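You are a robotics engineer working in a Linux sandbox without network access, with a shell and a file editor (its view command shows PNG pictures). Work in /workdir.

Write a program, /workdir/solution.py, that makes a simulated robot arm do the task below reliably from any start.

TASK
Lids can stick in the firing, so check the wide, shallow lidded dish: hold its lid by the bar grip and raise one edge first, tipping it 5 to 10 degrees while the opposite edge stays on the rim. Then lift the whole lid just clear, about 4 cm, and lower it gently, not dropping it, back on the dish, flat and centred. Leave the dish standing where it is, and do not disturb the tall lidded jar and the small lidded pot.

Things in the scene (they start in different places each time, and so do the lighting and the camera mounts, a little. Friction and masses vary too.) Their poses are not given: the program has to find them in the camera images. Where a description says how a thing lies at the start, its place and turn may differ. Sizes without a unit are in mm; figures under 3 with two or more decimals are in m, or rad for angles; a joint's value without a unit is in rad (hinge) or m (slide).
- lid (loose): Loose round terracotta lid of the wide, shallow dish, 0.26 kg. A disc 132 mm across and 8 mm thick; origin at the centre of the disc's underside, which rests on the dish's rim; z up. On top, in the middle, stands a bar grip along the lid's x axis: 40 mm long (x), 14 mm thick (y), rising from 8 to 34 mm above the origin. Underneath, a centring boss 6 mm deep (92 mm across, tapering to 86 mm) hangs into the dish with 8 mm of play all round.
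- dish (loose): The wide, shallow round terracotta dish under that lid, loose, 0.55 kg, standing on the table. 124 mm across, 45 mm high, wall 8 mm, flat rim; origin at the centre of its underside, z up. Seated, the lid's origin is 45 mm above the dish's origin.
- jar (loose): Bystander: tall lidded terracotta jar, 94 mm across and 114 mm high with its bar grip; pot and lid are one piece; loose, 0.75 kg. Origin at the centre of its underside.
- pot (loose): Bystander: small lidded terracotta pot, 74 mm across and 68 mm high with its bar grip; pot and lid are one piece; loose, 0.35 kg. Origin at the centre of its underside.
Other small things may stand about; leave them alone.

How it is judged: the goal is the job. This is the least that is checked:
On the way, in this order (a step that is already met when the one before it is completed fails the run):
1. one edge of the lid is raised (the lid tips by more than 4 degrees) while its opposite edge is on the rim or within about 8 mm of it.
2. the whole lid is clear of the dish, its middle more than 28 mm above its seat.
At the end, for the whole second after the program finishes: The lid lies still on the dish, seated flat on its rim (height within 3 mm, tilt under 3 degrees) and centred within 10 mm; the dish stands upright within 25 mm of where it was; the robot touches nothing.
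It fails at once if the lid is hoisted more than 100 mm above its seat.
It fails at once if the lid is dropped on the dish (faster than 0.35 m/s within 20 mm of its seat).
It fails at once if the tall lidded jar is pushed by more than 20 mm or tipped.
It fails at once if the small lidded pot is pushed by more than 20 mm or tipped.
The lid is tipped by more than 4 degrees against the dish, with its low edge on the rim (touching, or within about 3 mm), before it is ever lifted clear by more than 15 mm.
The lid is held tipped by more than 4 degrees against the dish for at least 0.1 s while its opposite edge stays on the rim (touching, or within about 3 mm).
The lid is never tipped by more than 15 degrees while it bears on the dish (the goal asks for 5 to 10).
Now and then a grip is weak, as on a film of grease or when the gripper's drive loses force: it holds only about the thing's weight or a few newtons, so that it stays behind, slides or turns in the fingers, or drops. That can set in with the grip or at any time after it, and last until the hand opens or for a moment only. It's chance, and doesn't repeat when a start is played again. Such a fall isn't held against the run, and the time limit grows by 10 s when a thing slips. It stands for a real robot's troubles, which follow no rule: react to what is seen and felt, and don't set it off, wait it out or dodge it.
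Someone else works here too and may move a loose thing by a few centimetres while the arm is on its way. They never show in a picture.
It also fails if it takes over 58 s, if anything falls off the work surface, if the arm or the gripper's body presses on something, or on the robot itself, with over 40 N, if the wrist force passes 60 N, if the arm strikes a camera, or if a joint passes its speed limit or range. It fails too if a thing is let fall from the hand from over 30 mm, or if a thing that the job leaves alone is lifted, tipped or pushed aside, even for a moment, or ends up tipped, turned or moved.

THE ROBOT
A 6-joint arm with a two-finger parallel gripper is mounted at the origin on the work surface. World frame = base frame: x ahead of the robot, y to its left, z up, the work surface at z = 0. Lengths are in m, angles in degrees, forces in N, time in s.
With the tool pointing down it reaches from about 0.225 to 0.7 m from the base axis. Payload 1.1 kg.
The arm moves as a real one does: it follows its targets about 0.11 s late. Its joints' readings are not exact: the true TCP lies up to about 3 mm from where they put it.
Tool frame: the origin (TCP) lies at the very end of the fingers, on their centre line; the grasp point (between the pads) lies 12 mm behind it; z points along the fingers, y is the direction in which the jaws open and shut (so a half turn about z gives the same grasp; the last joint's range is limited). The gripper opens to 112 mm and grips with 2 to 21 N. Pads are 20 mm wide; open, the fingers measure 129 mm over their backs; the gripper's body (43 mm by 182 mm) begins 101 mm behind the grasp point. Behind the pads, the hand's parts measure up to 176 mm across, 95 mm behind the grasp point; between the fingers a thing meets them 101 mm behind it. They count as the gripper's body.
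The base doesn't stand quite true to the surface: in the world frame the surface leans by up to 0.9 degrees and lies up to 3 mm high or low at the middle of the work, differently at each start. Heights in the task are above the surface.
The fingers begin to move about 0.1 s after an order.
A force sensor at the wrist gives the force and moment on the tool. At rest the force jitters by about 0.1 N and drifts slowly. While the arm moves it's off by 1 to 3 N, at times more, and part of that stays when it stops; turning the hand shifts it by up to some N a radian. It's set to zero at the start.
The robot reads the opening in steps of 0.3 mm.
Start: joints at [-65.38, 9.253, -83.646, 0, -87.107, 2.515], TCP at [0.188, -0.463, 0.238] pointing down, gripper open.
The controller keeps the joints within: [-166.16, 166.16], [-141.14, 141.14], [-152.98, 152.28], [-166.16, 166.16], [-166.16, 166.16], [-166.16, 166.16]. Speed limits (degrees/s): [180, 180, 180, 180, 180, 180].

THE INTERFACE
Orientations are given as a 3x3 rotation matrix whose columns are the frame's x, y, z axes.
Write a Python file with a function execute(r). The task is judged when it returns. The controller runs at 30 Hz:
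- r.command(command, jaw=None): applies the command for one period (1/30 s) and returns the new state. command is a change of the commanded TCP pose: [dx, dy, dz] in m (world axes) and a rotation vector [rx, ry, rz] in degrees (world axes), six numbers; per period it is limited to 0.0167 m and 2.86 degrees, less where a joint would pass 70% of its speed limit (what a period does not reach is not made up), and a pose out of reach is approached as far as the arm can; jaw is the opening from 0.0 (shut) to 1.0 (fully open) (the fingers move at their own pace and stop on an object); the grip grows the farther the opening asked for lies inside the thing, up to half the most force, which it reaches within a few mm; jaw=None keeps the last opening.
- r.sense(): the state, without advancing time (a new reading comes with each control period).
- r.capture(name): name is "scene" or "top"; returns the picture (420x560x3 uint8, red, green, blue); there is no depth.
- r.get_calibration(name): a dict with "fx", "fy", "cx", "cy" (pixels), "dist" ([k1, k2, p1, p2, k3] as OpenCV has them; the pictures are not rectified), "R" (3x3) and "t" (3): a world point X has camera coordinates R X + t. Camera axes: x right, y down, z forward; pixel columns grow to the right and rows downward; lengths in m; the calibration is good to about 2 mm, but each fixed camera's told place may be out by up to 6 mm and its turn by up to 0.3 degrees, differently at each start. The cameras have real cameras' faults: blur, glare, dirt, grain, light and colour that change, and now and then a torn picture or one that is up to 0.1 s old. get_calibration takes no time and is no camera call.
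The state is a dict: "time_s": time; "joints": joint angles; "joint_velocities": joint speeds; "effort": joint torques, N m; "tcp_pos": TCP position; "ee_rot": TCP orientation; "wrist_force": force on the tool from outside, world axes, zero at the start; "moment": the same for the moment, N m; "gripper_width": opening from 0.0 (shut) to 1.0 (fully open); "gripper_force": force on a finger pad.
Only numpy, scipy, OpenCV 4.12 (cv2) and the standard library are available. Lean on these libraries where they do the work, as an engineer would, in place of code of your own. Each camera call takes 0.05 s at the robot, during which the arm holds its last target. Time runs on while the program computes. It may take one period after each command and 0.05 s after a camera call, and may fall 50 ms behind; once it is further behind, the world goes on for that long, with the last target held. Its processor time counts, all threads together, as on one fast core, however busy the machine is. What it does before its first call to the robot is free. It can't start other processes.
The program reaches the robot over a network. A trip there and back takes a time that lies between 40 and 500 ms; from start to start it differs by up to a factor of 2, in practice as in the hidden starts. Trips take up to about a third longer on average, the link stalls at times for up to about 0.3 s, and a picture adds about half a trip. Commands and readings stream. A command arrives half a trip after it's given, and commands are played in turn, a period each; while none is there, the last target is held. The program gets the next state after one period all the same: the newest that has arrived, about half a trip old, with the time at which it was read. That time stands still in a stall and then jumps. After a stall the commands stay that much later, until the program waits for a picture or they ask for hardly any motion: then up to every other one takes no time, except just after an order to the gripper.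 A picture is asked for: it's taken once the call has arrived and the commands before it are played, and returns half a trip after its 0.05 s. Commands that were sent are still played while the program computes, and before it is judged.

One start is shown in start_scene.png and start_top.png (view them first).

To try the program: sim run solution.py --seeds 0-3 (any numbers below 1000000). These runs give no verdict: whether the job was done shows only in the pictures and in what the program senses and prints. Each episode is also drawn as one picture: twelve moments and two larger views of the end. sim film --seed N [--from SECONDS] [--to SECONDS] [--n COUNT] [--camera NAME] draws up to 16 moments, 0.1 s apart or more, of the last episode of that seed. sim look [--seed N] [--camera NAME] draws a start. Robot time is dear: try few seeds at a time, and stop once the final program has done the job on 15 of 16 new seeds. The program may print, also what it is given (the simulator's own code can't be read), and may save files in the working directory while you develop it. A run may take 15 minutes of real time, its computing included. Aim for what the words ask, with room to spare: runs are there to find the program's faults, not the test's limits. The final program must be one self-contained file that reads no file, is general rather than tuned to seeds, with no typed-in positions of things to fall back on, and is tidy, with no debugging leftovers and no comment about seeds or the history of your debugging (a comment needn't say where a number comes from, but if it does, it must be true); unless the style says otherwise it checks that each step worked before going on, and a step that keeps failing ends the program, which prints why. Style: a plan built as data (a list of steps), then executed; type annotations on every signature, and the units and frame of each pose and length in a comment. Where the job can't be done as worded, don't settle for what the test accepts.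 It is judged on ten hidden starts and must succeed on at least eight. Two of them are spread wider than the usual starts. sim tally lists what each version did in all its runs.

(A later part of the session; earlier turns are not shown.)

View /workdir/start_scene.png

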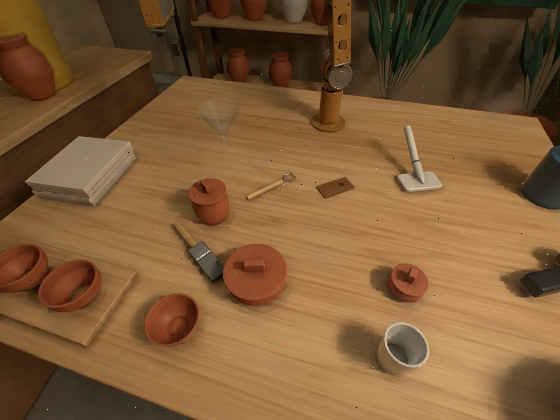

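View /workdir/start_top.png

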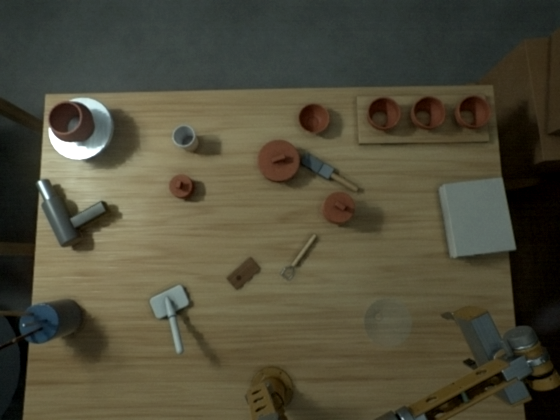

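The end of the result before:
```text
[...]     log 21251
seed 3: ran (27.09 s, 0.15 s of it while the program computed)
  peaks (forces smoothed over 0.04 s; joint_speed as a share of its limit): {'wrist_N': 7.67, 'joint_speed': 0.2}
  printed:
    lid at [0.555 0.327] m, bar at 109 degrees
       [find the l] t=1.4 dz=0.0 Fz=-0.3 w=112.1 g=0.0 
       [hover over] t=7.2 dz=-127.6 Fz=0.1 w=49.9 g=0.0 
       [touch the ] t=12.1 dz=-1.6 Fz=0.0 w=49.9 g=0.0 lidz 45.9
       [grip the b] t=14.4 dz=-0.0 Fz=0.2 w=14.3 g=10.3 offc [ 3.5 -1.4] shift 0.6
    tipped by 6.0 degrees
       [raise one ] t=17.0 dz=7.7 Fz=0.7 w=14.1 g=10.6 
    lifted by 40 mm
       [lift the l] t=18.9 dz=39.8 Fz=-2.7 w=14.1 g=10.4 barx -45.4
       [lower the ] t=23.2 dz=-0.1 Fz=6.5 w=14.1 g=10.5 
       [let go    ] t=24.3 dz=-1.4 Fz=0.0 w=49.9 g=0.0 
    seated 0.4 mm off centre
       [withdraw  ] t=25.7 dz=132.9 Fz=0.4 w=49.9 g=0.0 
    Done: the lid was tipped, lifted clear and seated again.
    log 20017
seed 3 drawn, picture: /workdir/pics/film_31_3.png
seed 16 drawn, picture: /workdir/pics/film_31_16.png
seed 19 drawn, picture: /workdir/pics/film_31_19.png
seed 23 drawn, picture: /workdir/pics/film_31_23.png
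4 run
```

```bash
cd /workdir; cat > show.py <<'E'
import pickle,cv2,numpy as np,sys,solution as S
rows=[]
for key in sys.argv[1:]:
    L=pickle.load(open(f'logs/{key}.pkl','rb')); P=[p for p in L['P'] if p[0]=='scene']
    z=np.array([p[1]['tcp_pos'][2] for p in P]); w=np.array([p[1]['gripper_width']*112 for p in P]); t=np.array([np.degrees(np.arccos(-p[1]['ee_rot'][2,2])) for p in P])
    g=np.where(w<20)[0]; tip=[i for i in g if t[i]>5]; lift=g[np.argmax(z[g])]
    c=P[g[0]][1]['tcp_pos']; u=S.View(P[0][2],L['cal']['scene']).project(c+[0,0,.01]); T=[]
    print(key,t[tip])
    for i in (g[1],tip[-1],lift,len(P)-1):
        im=cv2.getRectSubPix(P[i][2],(100,100),tuple(map(float,u))).astype(float); im=np.clip(im/np.percentile(im,99)*240,0,255).astype(np.uint8)
        T.append(cv2.resize(im[...,::-1],(420,420),interpolation=cv2.INTER_CUBIC))
    rows.append(np.hstack(T))
cv2.imwrite('m.png',np.vstack(rows))
E
python3 show.py 18955 17477 21251 20017
```

View /workdir/m.png

```text
18955 [7.68922024 7.67392643 7.66005229]
17477 [7.69472201 7.72113636 7.72514742]
21251 [7.6807263  7.68809696 7.68930169]
20017 [7.57218734 7.61088415 7.63427978]
```

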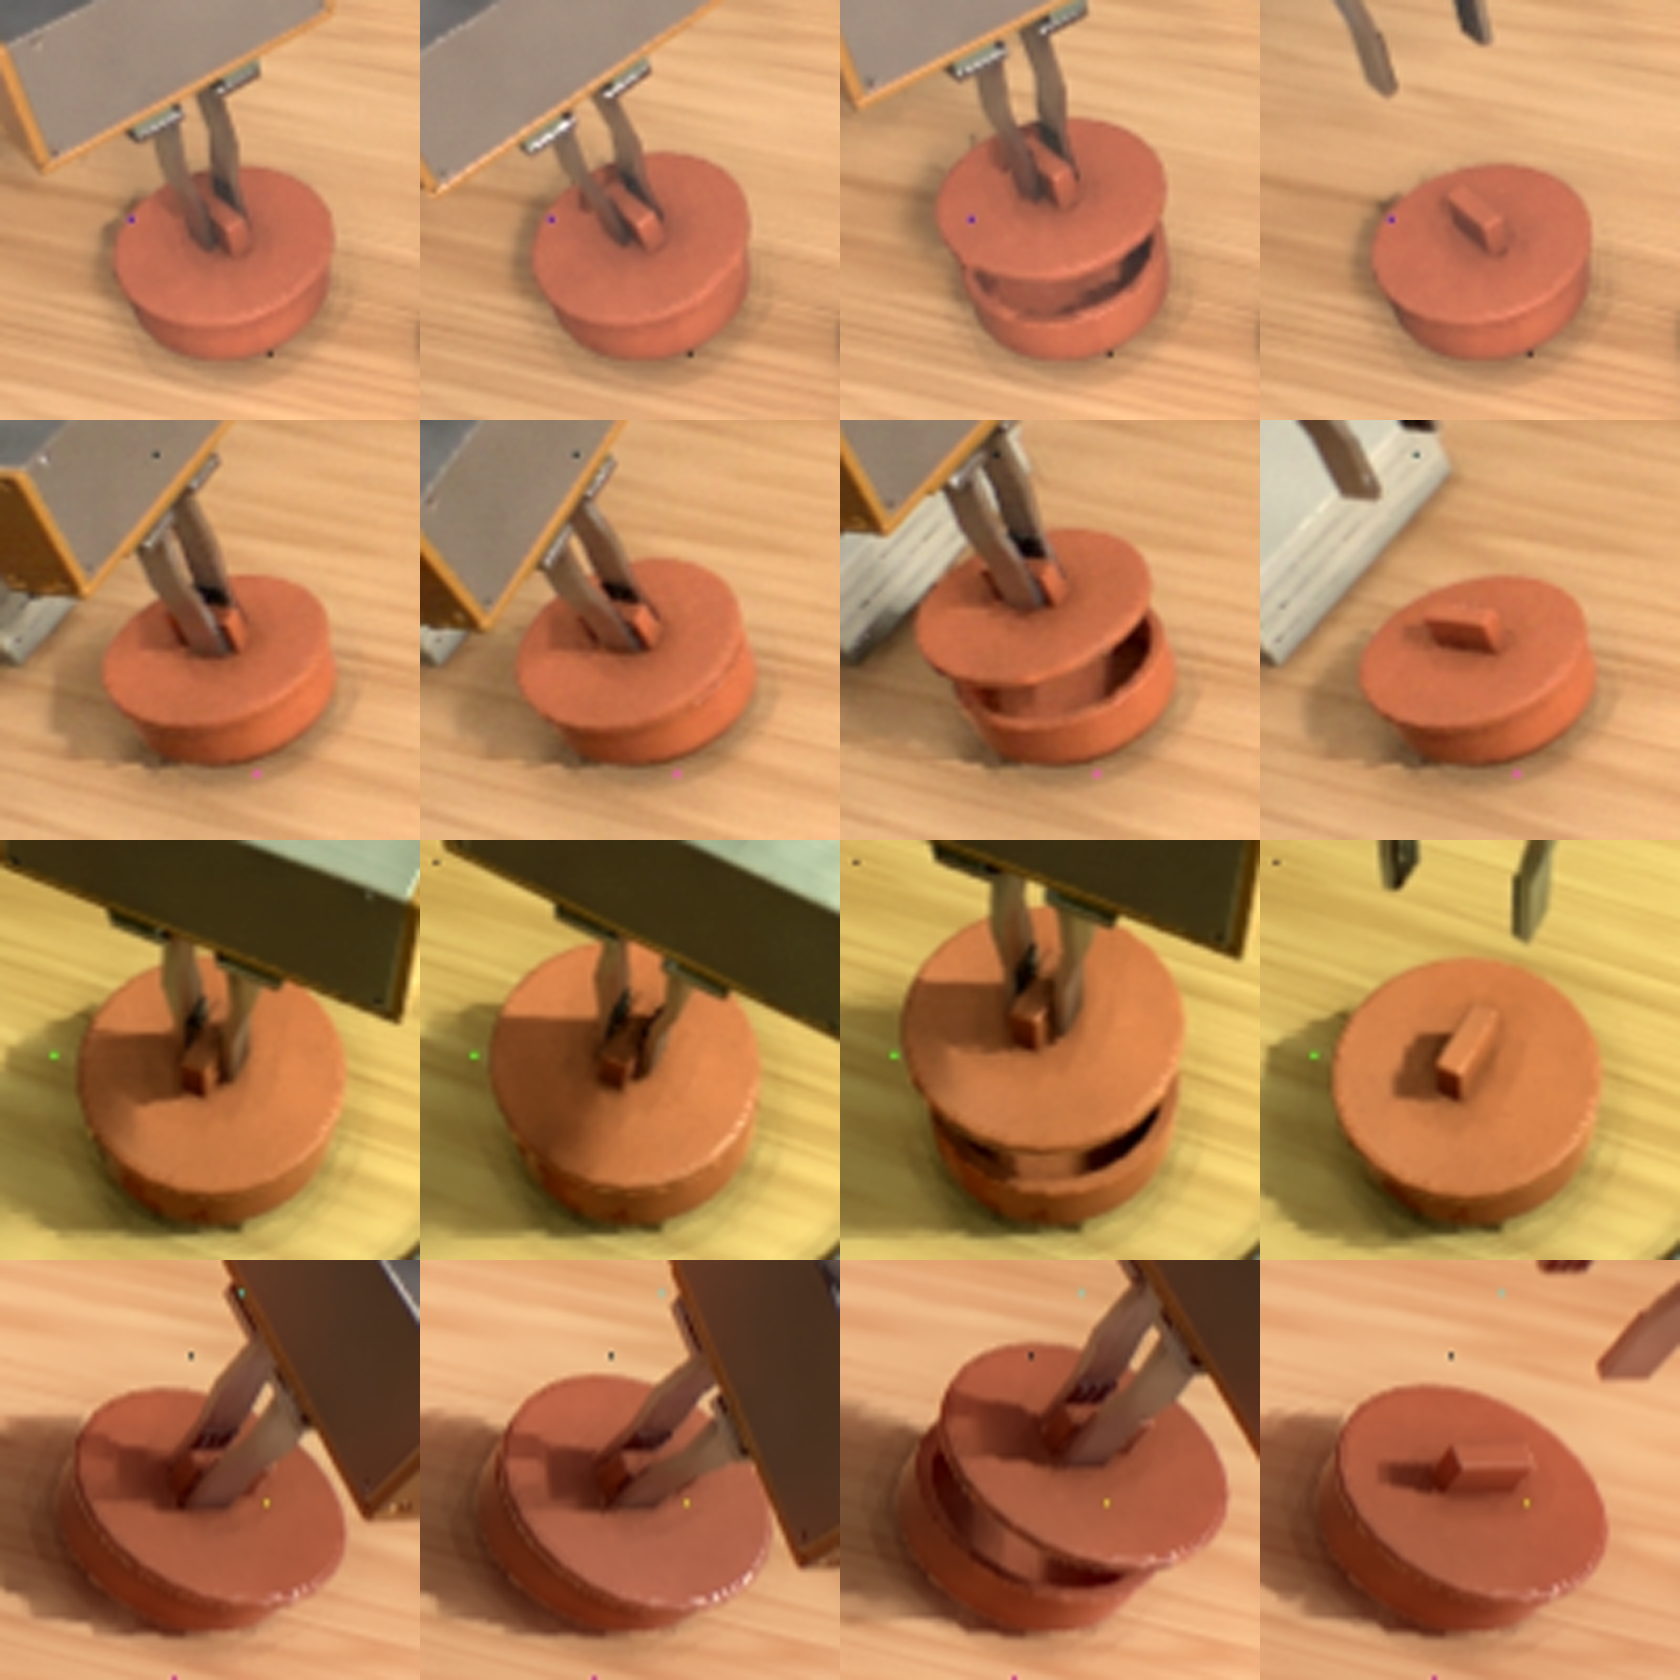

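```bash
cd /workdir; cat > t6.py <<'E'
import pickle,cv2,numpy as np,sys,solution as S
np.set_printoptions(precision=1,suppress=True,linewidth=200)
for key in sys.argv[1:]:
    L=pickle.load(open(f'logs/{key}.pkl','rb')); P=[p for p in L['P'] if p[0]=='scene']
    w=np.array([p[1]['gripper_width']*112 for p in P]); g=np.where(w<20)[0]
    c=P[g[0]][1]['tcp_pos']*[1,1,0]+[0,0,.045]; print(key)
    b,_=S.View(P[0][2],L['cal']['scene']).locate('both',c,.03)
    for i in (0,1,2,3,4,g[1],g[2],len(P)-2,len(P)-1):
        v=S.View(P[i][2],L['cal']['scene']); l,s=v.locate('lid',b,.015); d,s2=v.locate('dish',b,.015)
        print('  ',i,(l-b)[:2]*1e3,'%.2f'%s,(d-b)[:2]*1e3,'%.2f'%s2)
E
python3 t6.py 18955 17477 21251 20017
```

```text
18955
   0 [1.2 1.2] 0.46 [-0.4 -0.8] 0.45
   1 [1.6 1.2] 0.46 [-0.4 -0.8] 0.45
   2 [1.2 1.2] 0.46 [-0.4 -0.8] 0.45
   3 [1.3 1.3] 0.44 [-0.4 -0.8] 0.45
   4 [1.6 1.2] 0.44 [-0.4 -0.8] 0.44
   8 [1.2 1.6] 0.39 [-0.4 -0.8] 0.45
   9 [1.2 1.6] 0.40 [-0.4 -0.8] 0.45
   17 [ 0.  -0.4] 0.39 [-0.4 -0.8] 0.44
   18 [-0.4 -0.4] 0.45 [-0.4 -0.8] 0.44
17477
   0 [0. 0.] 0.47 [0.4 0.4] 0.51
   1 [0. 0.] 0.47 [0.4 0.4] 0.51
   2 [0. 0.] 0.47 [0.4 0. ] 0.50
   3 [0. 0.] 0.44 [0.4 0.4] 0.51
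   4 [0. 0.] 0.44 [0.4 0. ] 0.51
   8 [0. 0.] 0.39 [0.4 0.4] 0.51
   9 [0. 0.] 0.39 [0.4 0.4] 0.51
   17 [ 1.7 -0.8] 0.44 [0.4 0.4] 0.50
   18 [ 1.7 -0.8] 0.47 [0.4 0.4] 0.51
21251
   0 [-0.8 -0.4] 0.47 [0.9 0.8] 0.56
   1 [-0.8 -0.4] 0.47 [0.9 0.8] 0.56
   2 [-0.8 -0.4] 0.47 [0.9 0.8] 0.56
   3 [-1.2 -0.4] 0.44 [0.8 0.8] 0.55
   4 [-1.2  0. ] 0.42 [0.8 0.8] 0.55
   8 [-2.9 -1.2] 0.38 [0.8 1.3] 0.54
   9 [-2.9 -1.2] 0.38 [0.8 0.9] 0.55
   17 [ 0.8 -2.1] 0.37 [0.8 1.2] 0.54
   18 [ 1.2 -2.9] 0.46 [0.8 1.2] 0.54
20017
   0 [ 1.2 -0.4] 0.53 [-1.3  1.2] 0.40
   1 [ 1.2 -0.4] 0.53 [-1.3  1.2] 0.40
   2 [ 1.2 -0.4] 0.53 [-1.3  1.2] 0.40
   3 [ 1.7 -0.4] 0.48 [-1.3  1.2] 0.40
   4 [ 1.7 -0.4] 0.48 [-1.3  1.2] 0.40
   8 [2.1 0. ] 0.43 [-1.3  1.2] 0.40
   9 [2.1 0. ] 0.43 [-1.3  0.8] 0.40
   17 [-0.4  1.2] 0.43 [-1.3  0.8] 0.40
   18 [-0.8  1.2] 0.53 [-1.3  1.2] 0.39
```

```bash
cd /workdir; cat > t7.py <<'E'
import pickle,numpy as np,sys
np.set_printoptions(precision=1,suppress=True,linewidth=200)
L=pickle.load(open(f'logs/{sys.argv[1]}.pkl','rb')); a,b,k=float(sys.argv[2]),float(sys.argv[3]),int(sys.argv[4])
c=np.cumsum([x[0][:3] for x in L['S']],0)+L['S'][0][2]['tcp_pos']
for i,(_,j,s) in enumerate(L['S']):
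    if a<s['time_s']<b and i%k==0: print('%.2f'%s['time_s'],c[i]*1e3,s['tcp_pos']*1e3,s['wrist_force'],round(s['gripper_width']*112,1),round(s['gripper_force'],1),s['joints'])
E
python3 t7.py 21251 7 25 5
```

```text
7.06 [679.6   3.3  96. ] [679.9   0.8 108.6] [-2.7  2.9  0.2] 49.9 0.0 [  2.   39.4 -59.8  -0.2 -80.2   7.8]
7.06 [679.6   3.6  89.3] [679.9   0.8 108.6] [-2.7  2.9  0.2] 49.9 0.0 [  2.   39.4 -59.8  -0.2 -80.2   7.8]
7.39 [679.6   4.   82. ] [679.6   0.9 102.9] [-2.6  2.8  0.3] 49.9 0.0 [  2.   39.6 -60.2  -0.2 -79.7   7.8]
7.56 [679.6   4.4  74.7] [679.9   1.  100.1] [-3.   3.1 -0.1] 49.9 0.0 [  2.   39.8 -60.4  -0.2 -79.4   7.8]
7.72 [679.5   4.8  68.3] [679.6   1.4  92.9] [-2.7  3.2  0.3] 49.9 0.0 [  2.   40.1 -60.8  -0.1 -78.8   7.8]
7.89 [679.5   5.   63.3] [679.6   1.8  85.5] [-3.6  2.7  0.1] 49.9 0.0 [  2.   40.4 -61.3  -0.1 -78.1   7.8]
8.06 [679.5   5.1  60.7] [679.6   2.2  78.4] [-2.4  2.8 -0.2] 49.9 0.0 [  2.1  40.7 -61.7  -0.1 -77.4   7.8]
8.22 [679.5   5.2  59.6] [679.6   2.5  72.1] [-2.8  3.7 -0. ] 49.9 0.0 [  2.1  41.  -62.1  -0.  -76.8   7.8]
8.39 [679.5   5.2  58.3] [679.6   2.8  67.5] [-3.   2.8 -0.1] 49.9 0.0 [  2.1  41.3 -62.3   0.  -76.4   7.8]
8.56 [679.5   5.2  57. ] [679.8   2.9  65.2] [-2.8  3.1  0.1] 49.9 0.0 [  2.1  41.4 -62.4   0.  -76.1   7.8]
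8.72 [679.5   5.2  55.6] [680.1   2.9  63.9] [-2.8  3.2  0.1] 49.9 0.0 [  2.1  41.4 -62.5   0.  -75.9   7.8]
8.89 [679.5   5.2  54.3] [680.    2.9  62.5] [-2.9  3.1 -0. ] 49.9 0.0 [  2.1  41.5 -62.6   0.  -75.8   7.8]
9.06 [679.5   5.2  53. ] [679.8   2.9  61.1] [-3.1  3.   0. ] 49.9 0.0 [  2.1  41.5 -62.7   0.  -75.7   7.8]
9.22 [679.5   5.2  51.6] [679.7   2.9  59.8] [-2.9  3.1 -0. ] 49.9 0.0 [  2.1  41.6 -62.8   0.  -75.6   7.8]
9.39 [679.5   5.2  50.3] [679.8   2.9  58.5] [-2.9  2.9  0.3] 49.9 0.0 [  2.1  41.7 -62.9   0.  -75.4   7.8]
9.56 [679.5   5.2  49. ] [679.9   2.9  57.9] [-3.2  3.1  1.6] 49.9 0.7 [  2.1  41.7 -62.9   0.  -75.3   7.9]
9.72 [679.5   5.2  47.9] [679.9   2.9  57.8] [-3.4  3.1  3.5] 49.9 1.7 [  2.1  41.7 -63.    0.  -75.3   7.9]
9.89 [679.5   5.2  47.9] [679.9   2.9  57.8] [-5.   3.3  6.9] 49.9 3.3 [  2.1  41.6 -63.   -0.  -75.3   7.9]
10.44 [679.5   5.2  48.7] [679.8   2.9  57.6] [-6.3  3.4  9. ] 49.9 4.4 [  2.2  41.6 -63.1  -0.3 -75.2   7.9]
10.61 [679.5   5.2  54.2] [679.8   2.9  57.6] [-6.2  3.2  9. ] 49.9 4.4 [  2.2  41.6 -63.1  -0.3 -75.2   7.9]
10.77 [679.6   5.2  55.9] [679.8   2.9  57.6] [-4.2  3.1  7.4] 49.9 3.6 [  2.2  41.6 -63.1  -0.3 -75.2   7.9]
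10.94 [680.2   5.5  55.9] [679.8   2.9  57.8] [-2.5  2.6  3.3] 49.9 1.6 [  2.1  41.7 -63.   -0.  -75.3   7.9]
11.11 [680.4   5.6  55.9] [679.    3.2  57.9] [-2.4  2.9  0.5] 49.9 0.5 [  2.1  41.7 -62.9   0.  -75.5   7.6]
11.58 [680.4   5.6  55.9] [680.7   3.5  60.1] [-2.8  2.9  0.3] 49.9 0.0 [  2.1  41.7 -62.6   0.  -75.7   7.8]
11.75 [680.4   5.6  55.9] [680.6   3.5  60.3] [-2.9  3.   0.3] 49.9 0.0 [  2.1  41.7 -62.5   0.  -75.7   7.9]
11.92 [680.4   5.6  55.9] [680.5   3.5  60.4] [-2.9  3.   0.4] 49.9 0.0 [  2.1  41.7 -62.5   0.  -75.7   7.9]
12.08 [680.4   5.6  55.9] [680.5   3.4  60.4] [-2.9  3.   0.4] 45.0 0.0 [  2.1  41.7 -62.5   0.  -75.7   7.9]
12.25 [680.4   5.6  55.9] [680.5   3.4  60.4] [-2.9  3.   0.3] 36.6 0.0 [  2.1  41.7 -62.5   0.  -75.8   7.9]
12.42 [680.4   5.6  55.9] [680.5   3.4  60.4] [-2.8  2.9  0.3] 27.9 0.0 [  2.1  41.7 -62.5   0.  -75.8   7.9]
12.58 [680.4   5.6  55.9] [680.6   4.9  60.4] [-2.1  3.5  0.1] 19.4 0.2 [  2.2  41.7 -62.5   0.  -75.7   8.3]
12.75 [680.4   5.6  55.9] [680.4   7.3  60.5] [-3.2  3.4  0. ] 14.1 10.5 [  2.5  41.7 -62.5   0.  -75.8   8.1]
13.22 [680.4   5.6  55.9] [680.4   7.3  60.5] [-3.3  3.6  0.1] 14.1 10.5 [  2.5  41.7 -62.5   0.  -75.8   8.1]
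14.32 [680.4   5.7  56.1] [680.4   7.3  60.5] [-3.2  3.3 -0.2] 14.1 10.5 [  2.5  41.7 -62.5   0.  -75.8   8.1]
14.49 [680.5   5.9  56.9] [680.4   7.3  60.5] [-3.2  3.7 -0.1] 14.1 10.5 [  2.5  41.7 -62.5  -0.  -75.8   8.1]
14.66 [680.5   6.2  58.3] [680.2   6.   60.7] [-3.1  3.4 -0.6] 14.1 10.5 [  2.6  41.7 -62.5  -0.5 -75.8   8.3]
14.82 [680.5   6.6  59.9] [680.2   4.7  61.8] [-2.8  3.3 -0.8] 14.1 10.5 [  2.9  41.8 -62.3  -1.5 -76.1   8.9]
14.99 [680.6   7.   61.5] [680.4   4.3  63.5] [-3.1  3.1 -1. ] 14.1 10.5 [  3.6  41.9 -62.1  -3.  -76.5  10. ]
15.16 [680.6   7.4  62.8] [680.5   4.6  65.2] [-3.3  3.6 -0.7] 14.1 10.5 [  4.3  42.1 -61.8  -4.6 -77.   11.1]
15.32 [680.6   7.7  63.6] [680.5   5.   66.8] [-3.1  3.7 -0.4] 14.1 10.5 [  5.   42.3 -61.5  -6.  -77.4  12.1]
15.49 [680.6   7.7  63.7] [680.5   5.3  68. ] [-3.7  3.7 -0.4] 14.1 10.5 [  5.5  42.4 -61.3  -7.1 -77.8  12.8]
15.97 [680.6   7.7  63.7] [680.5   5.5  68.6] [-3.7  3.8 -0.4] 14.1 10.5 [  5.8  42.5 -61.2  -7.7 -78.   13.2]
16.14 [680.6   7.7  63.7] [680.6   5.5  68.6] [-3.6  3.7 -0.3] 14.1 10.5 [  5.8  42.5 -61.2  -7.7 -78.   13.2]
16.62 [680.6   7.7  63.7] [680.6   5.5  68.5] [-3.6  3.8 -0.1] 14.1 10.5 [  5.8  42.5 -61.2  -7.7 -78.   13.2]
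17.10 [680.6   7.6  65.1] [680.6   5.5  68.5] [-3.7  3.8  0.1] 14.1 10.5 [  5.8  42.5 -61.2  -7.7 -78.   13.2]
17.27 [680.6   7.3  69.6] [680.6   5.5  68.5] [-3.9  3.7  0.1] 14.1 10.5 [  5.8  42.5 -61.2  -7.7 -78.   13.2]
17.44 [680.6   6.9  76.2] [680.6   5.4  68. ] [-3.1  2.8 -0.9] 14.1 10.5 [  5.5  42.5 -61.2  -7.1 -77.9  12.8]
17.61 [680.5   6.4  83.5] [679.5   4.6  71. ] [-2.8  2.5 -2.3] 14.1 10.5 [  4.8  42.2 -61.   -5.8 -78.2  11.8]
17.77 [680.5   6.   90. ] [680.5   2.6  81.4] [-2.5  3.3 -2.8] 14.1 10.5 [  3.9  41.5 -60.5  -4.1 -78.8  10.7]
17.94 [680.4   5.7  94.6] [680.7   1.1  90.1] [-2.4  2.9 -2. ] 14.1 10.5 [  3.   40.9 -60.1  -2.4 -79.4   9.5]
18.11 [680.4   5.6  95.9] [680.6   2.4  96.6] [-3.2  2.9 -2.1] 14.1 10.5 [  2.5  40.5 -59.7  -1.  -79.9   8.5]
18.27 [680.4   5.6  95.9] [680.6   3.  100.1] [-2.9  3.1 -2.5] 14.1 10.5 [  2.2  40.3 -59.5  -0.1 -80.2   8. ]
19.07 [680.4   5.7  95.7] [680.4   3.5 100.5] [-3.1  3.  -2.4] 14.1 10.5 [  2.1  40.3 -59.4   0.  -80.3   7.9]
19.24 [680.6   5.8  93.2] [680.5   3.5 100.6] [-2.8  2.9 -2.3] 14.1 10.5 [  2.1  40.3 -59.4   0.  -80.3   7.9]
19.41 [680.9   6.1  88.8] [680.7   3.5 100.6] [-2.8  3.  -2.5] 14.1 10.5 [  2.1  40.3 -59.4   0.  -80.2   7.9]
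19.57 [681.2   6.5  83.1] [682.3   3.5 100.4] [-2.5  2.8 -2. ] 14.1 10.5 [  2.1  40.3 -59.5   0.  -79.9   7.9]
19.74 [681.6   6.9  77. ] [682.9   3.5  95.1] [-3.2  3.1 -2.3] 14.1 10.5 [  2.1  40.5 -59.9   0.  -79.2   7.9]
19.91 [682.    7.3  71.1] [681.8   3.5  86.8] [-3.   3.2 -1.7] 14.1 10.5 [  2.1  40.8 -60.4   0.  -78.7   7.9]
20.07 [682.3   7.6  66.4] [681.8   4.   79.7] [-3.1  3.5 -2.6] 14.1 10.5 [  2.2  41.2 -60.8   0.  -78.    8. ]
20.23 [682.5   7.8  63.5] [682.4   4.7  74.1] [-3.1  2.8 -2.3] 14.1 10.5 [  2.2  41.5 -61.1   0.  -77.4   8. ]
20.41 [682.5   7.8  62.6] [682.6   5.4  69.6] [-3.   2.8 -1.5] 14.1 10.5 [  2.3  41.7 -61.4   0.  -76.9   8. ]
20.57 [682.5   7.8  61.8] [682.6   5.6  67.7] [-3.1  3.  -1.9] 14.1 10.5 [  2.3  41.8 -61.5   0.  -76.7   8.1]
20.74 [682.5   7.8  60.9] [682.7   5.6  67. ] [-3.3  3.  -1.9] 14.1 10.5 [  2.3  41.8 -61.5   0.  -76.7   8.1]
20.91 [682.5   7.8  60.1] [682.6   5.7  66.1] [-3.   2.8 -1.7] 14.1 10.5 [  2.3  41.8 -61.6   0.  -76.6   8.1]
21.07 [682.5   7.8  59.3] [682.6   5.6  65.2] [-2.8  3.  -1.9] 14.1 10.5 [  2.3  41.9 -61.7   0.  -76.5   8.1]
21.24 [682.5   7.8  58.4] [682.6   5.6  64.4] [-3.1  3.  -1.9] 14.1 10.5 [  2.3  41.9 -61.7   0.  -76.4   8.1]
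21.41 [682.5   7.8  57.6] [682.5   5.6  63.5] [-2.9  2.9 -1.9] 14.1 10.5 [  2.3  41.9 -61.8   0.  -76.3   8.1]
21.57 [682.5   7.8  56.8] [682.6   5.6  62.7] [-2.9  3.1 -2.2] 14.1 10.5 [  2.3  42.  -61.8   0.  -76.2   8.1]
21.74 [682.5   7.8  55.9] [682.5   5.6  61.9] [-2.9  3.  -1.9] 14.1 10.5 [  2.3  42.  -61.9   0.  -76.1   8.1]
21.91 [682.5   7.8  55.1] [682.6   5.6  61. ] [-2.8  2.7 -2. ] 14.1 10.5 [  2.3  42.  -61.9   0.  -76.    8.1]
22.07 [682.5   7.8  54.3] [682.6   5.6  60.8] [-2.8  3.  -1.2] 14.1 10.5 [  2.3  42.  -62.    0.  -76.    8.1]
22.24 [682.5   7.8  53.4] [682.6   5.7  60.7] [-2.9  3.1  0.1] 14.1 10.5 [  2.3  42.  -62.    0.  -76.    8.1]
22.41 [682.5   7.8  52.6] [682.6   5.7  60.5] [-3.   3.4  1.5] 14.1 10.5 [  2.3  42.  -62.    0.  -75.9   8.1]
22.57 [682.5   7.8  52.3] [682.6   5.7  60.5] [-4.9  3.4  4.9] 14.1 10.5 [  2.3  42.  -62.   -0.  -75.9   8.2]
23.06 [682.5   7.8  52.3] [682.6   5.7  60.5] [-6.1  3.4  6.8] 14.1 10.5 [  2.3  42.  -62.1  -0.  -75.9   8.2]
23.23 [682.5   7.8  53.5] [682.6   5.7  60.5] [-5.9  3.3  6.8] 14.1 10.5 [  2.3  42.  -62.1  -0.  -75.9   8.2]
23.39 [682.5   7.8  55.7] [682.6   5.7  60.5] [-6.1  3.4  6.7] 14.1 10.5 [  2.3  42.  -62.1  -0.  -75.9   8.2]
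23.56 [682.5   7.8  55.8] [682.6   5.7  60.5] [-4.3  3.3  6. ] 14.1 10.5 [  2.3  42.  -62.1  -0.  -75.9   8.2]
23.73 [682.5   7.8  55.8] [682.6   5.7  60.5] [-3.1  3.2  5. ] 14.1 10.5 [  2.3  42.  -62.   -0.  -75.9   8.2]
23.89 [682.5   7.8  55.8] [682.5   5.7  58.5] [-3.1  2.7  0.3] 22.0 0.0 [  2.3  42.1 -62.1   0.  -75.7   8.1]
24.06 [682.5   7.8  55.8] [682.3   5.6  58.4] [-3.1  2.6  0.1] 32.5 0.0 [  2.3  42.1 -62.1   0.  -75.8   8.1]
24.23 [682.5   7.8  55.8] [682.    5.5  58.4] [-2.7  3.1  0.3] 43.0 0.0 [  2.3  42.1 -62.1   0.  -75.8   8.1]
24.71 [682.5   7.8  57.1] [682.2   5.6  59.1] [-2.8  2.9  0.1] 49.9 0.0 [  2.3  42.1 -62.    0.  -75.9   8.1]
24.88 [682.5   7.8  70.8] [682.3   5.5  59.3] [-3.   2.9 -0. ] 49.9 0.0 [  2.3  42.1 -62.    0.  -75.9   8.1]
```

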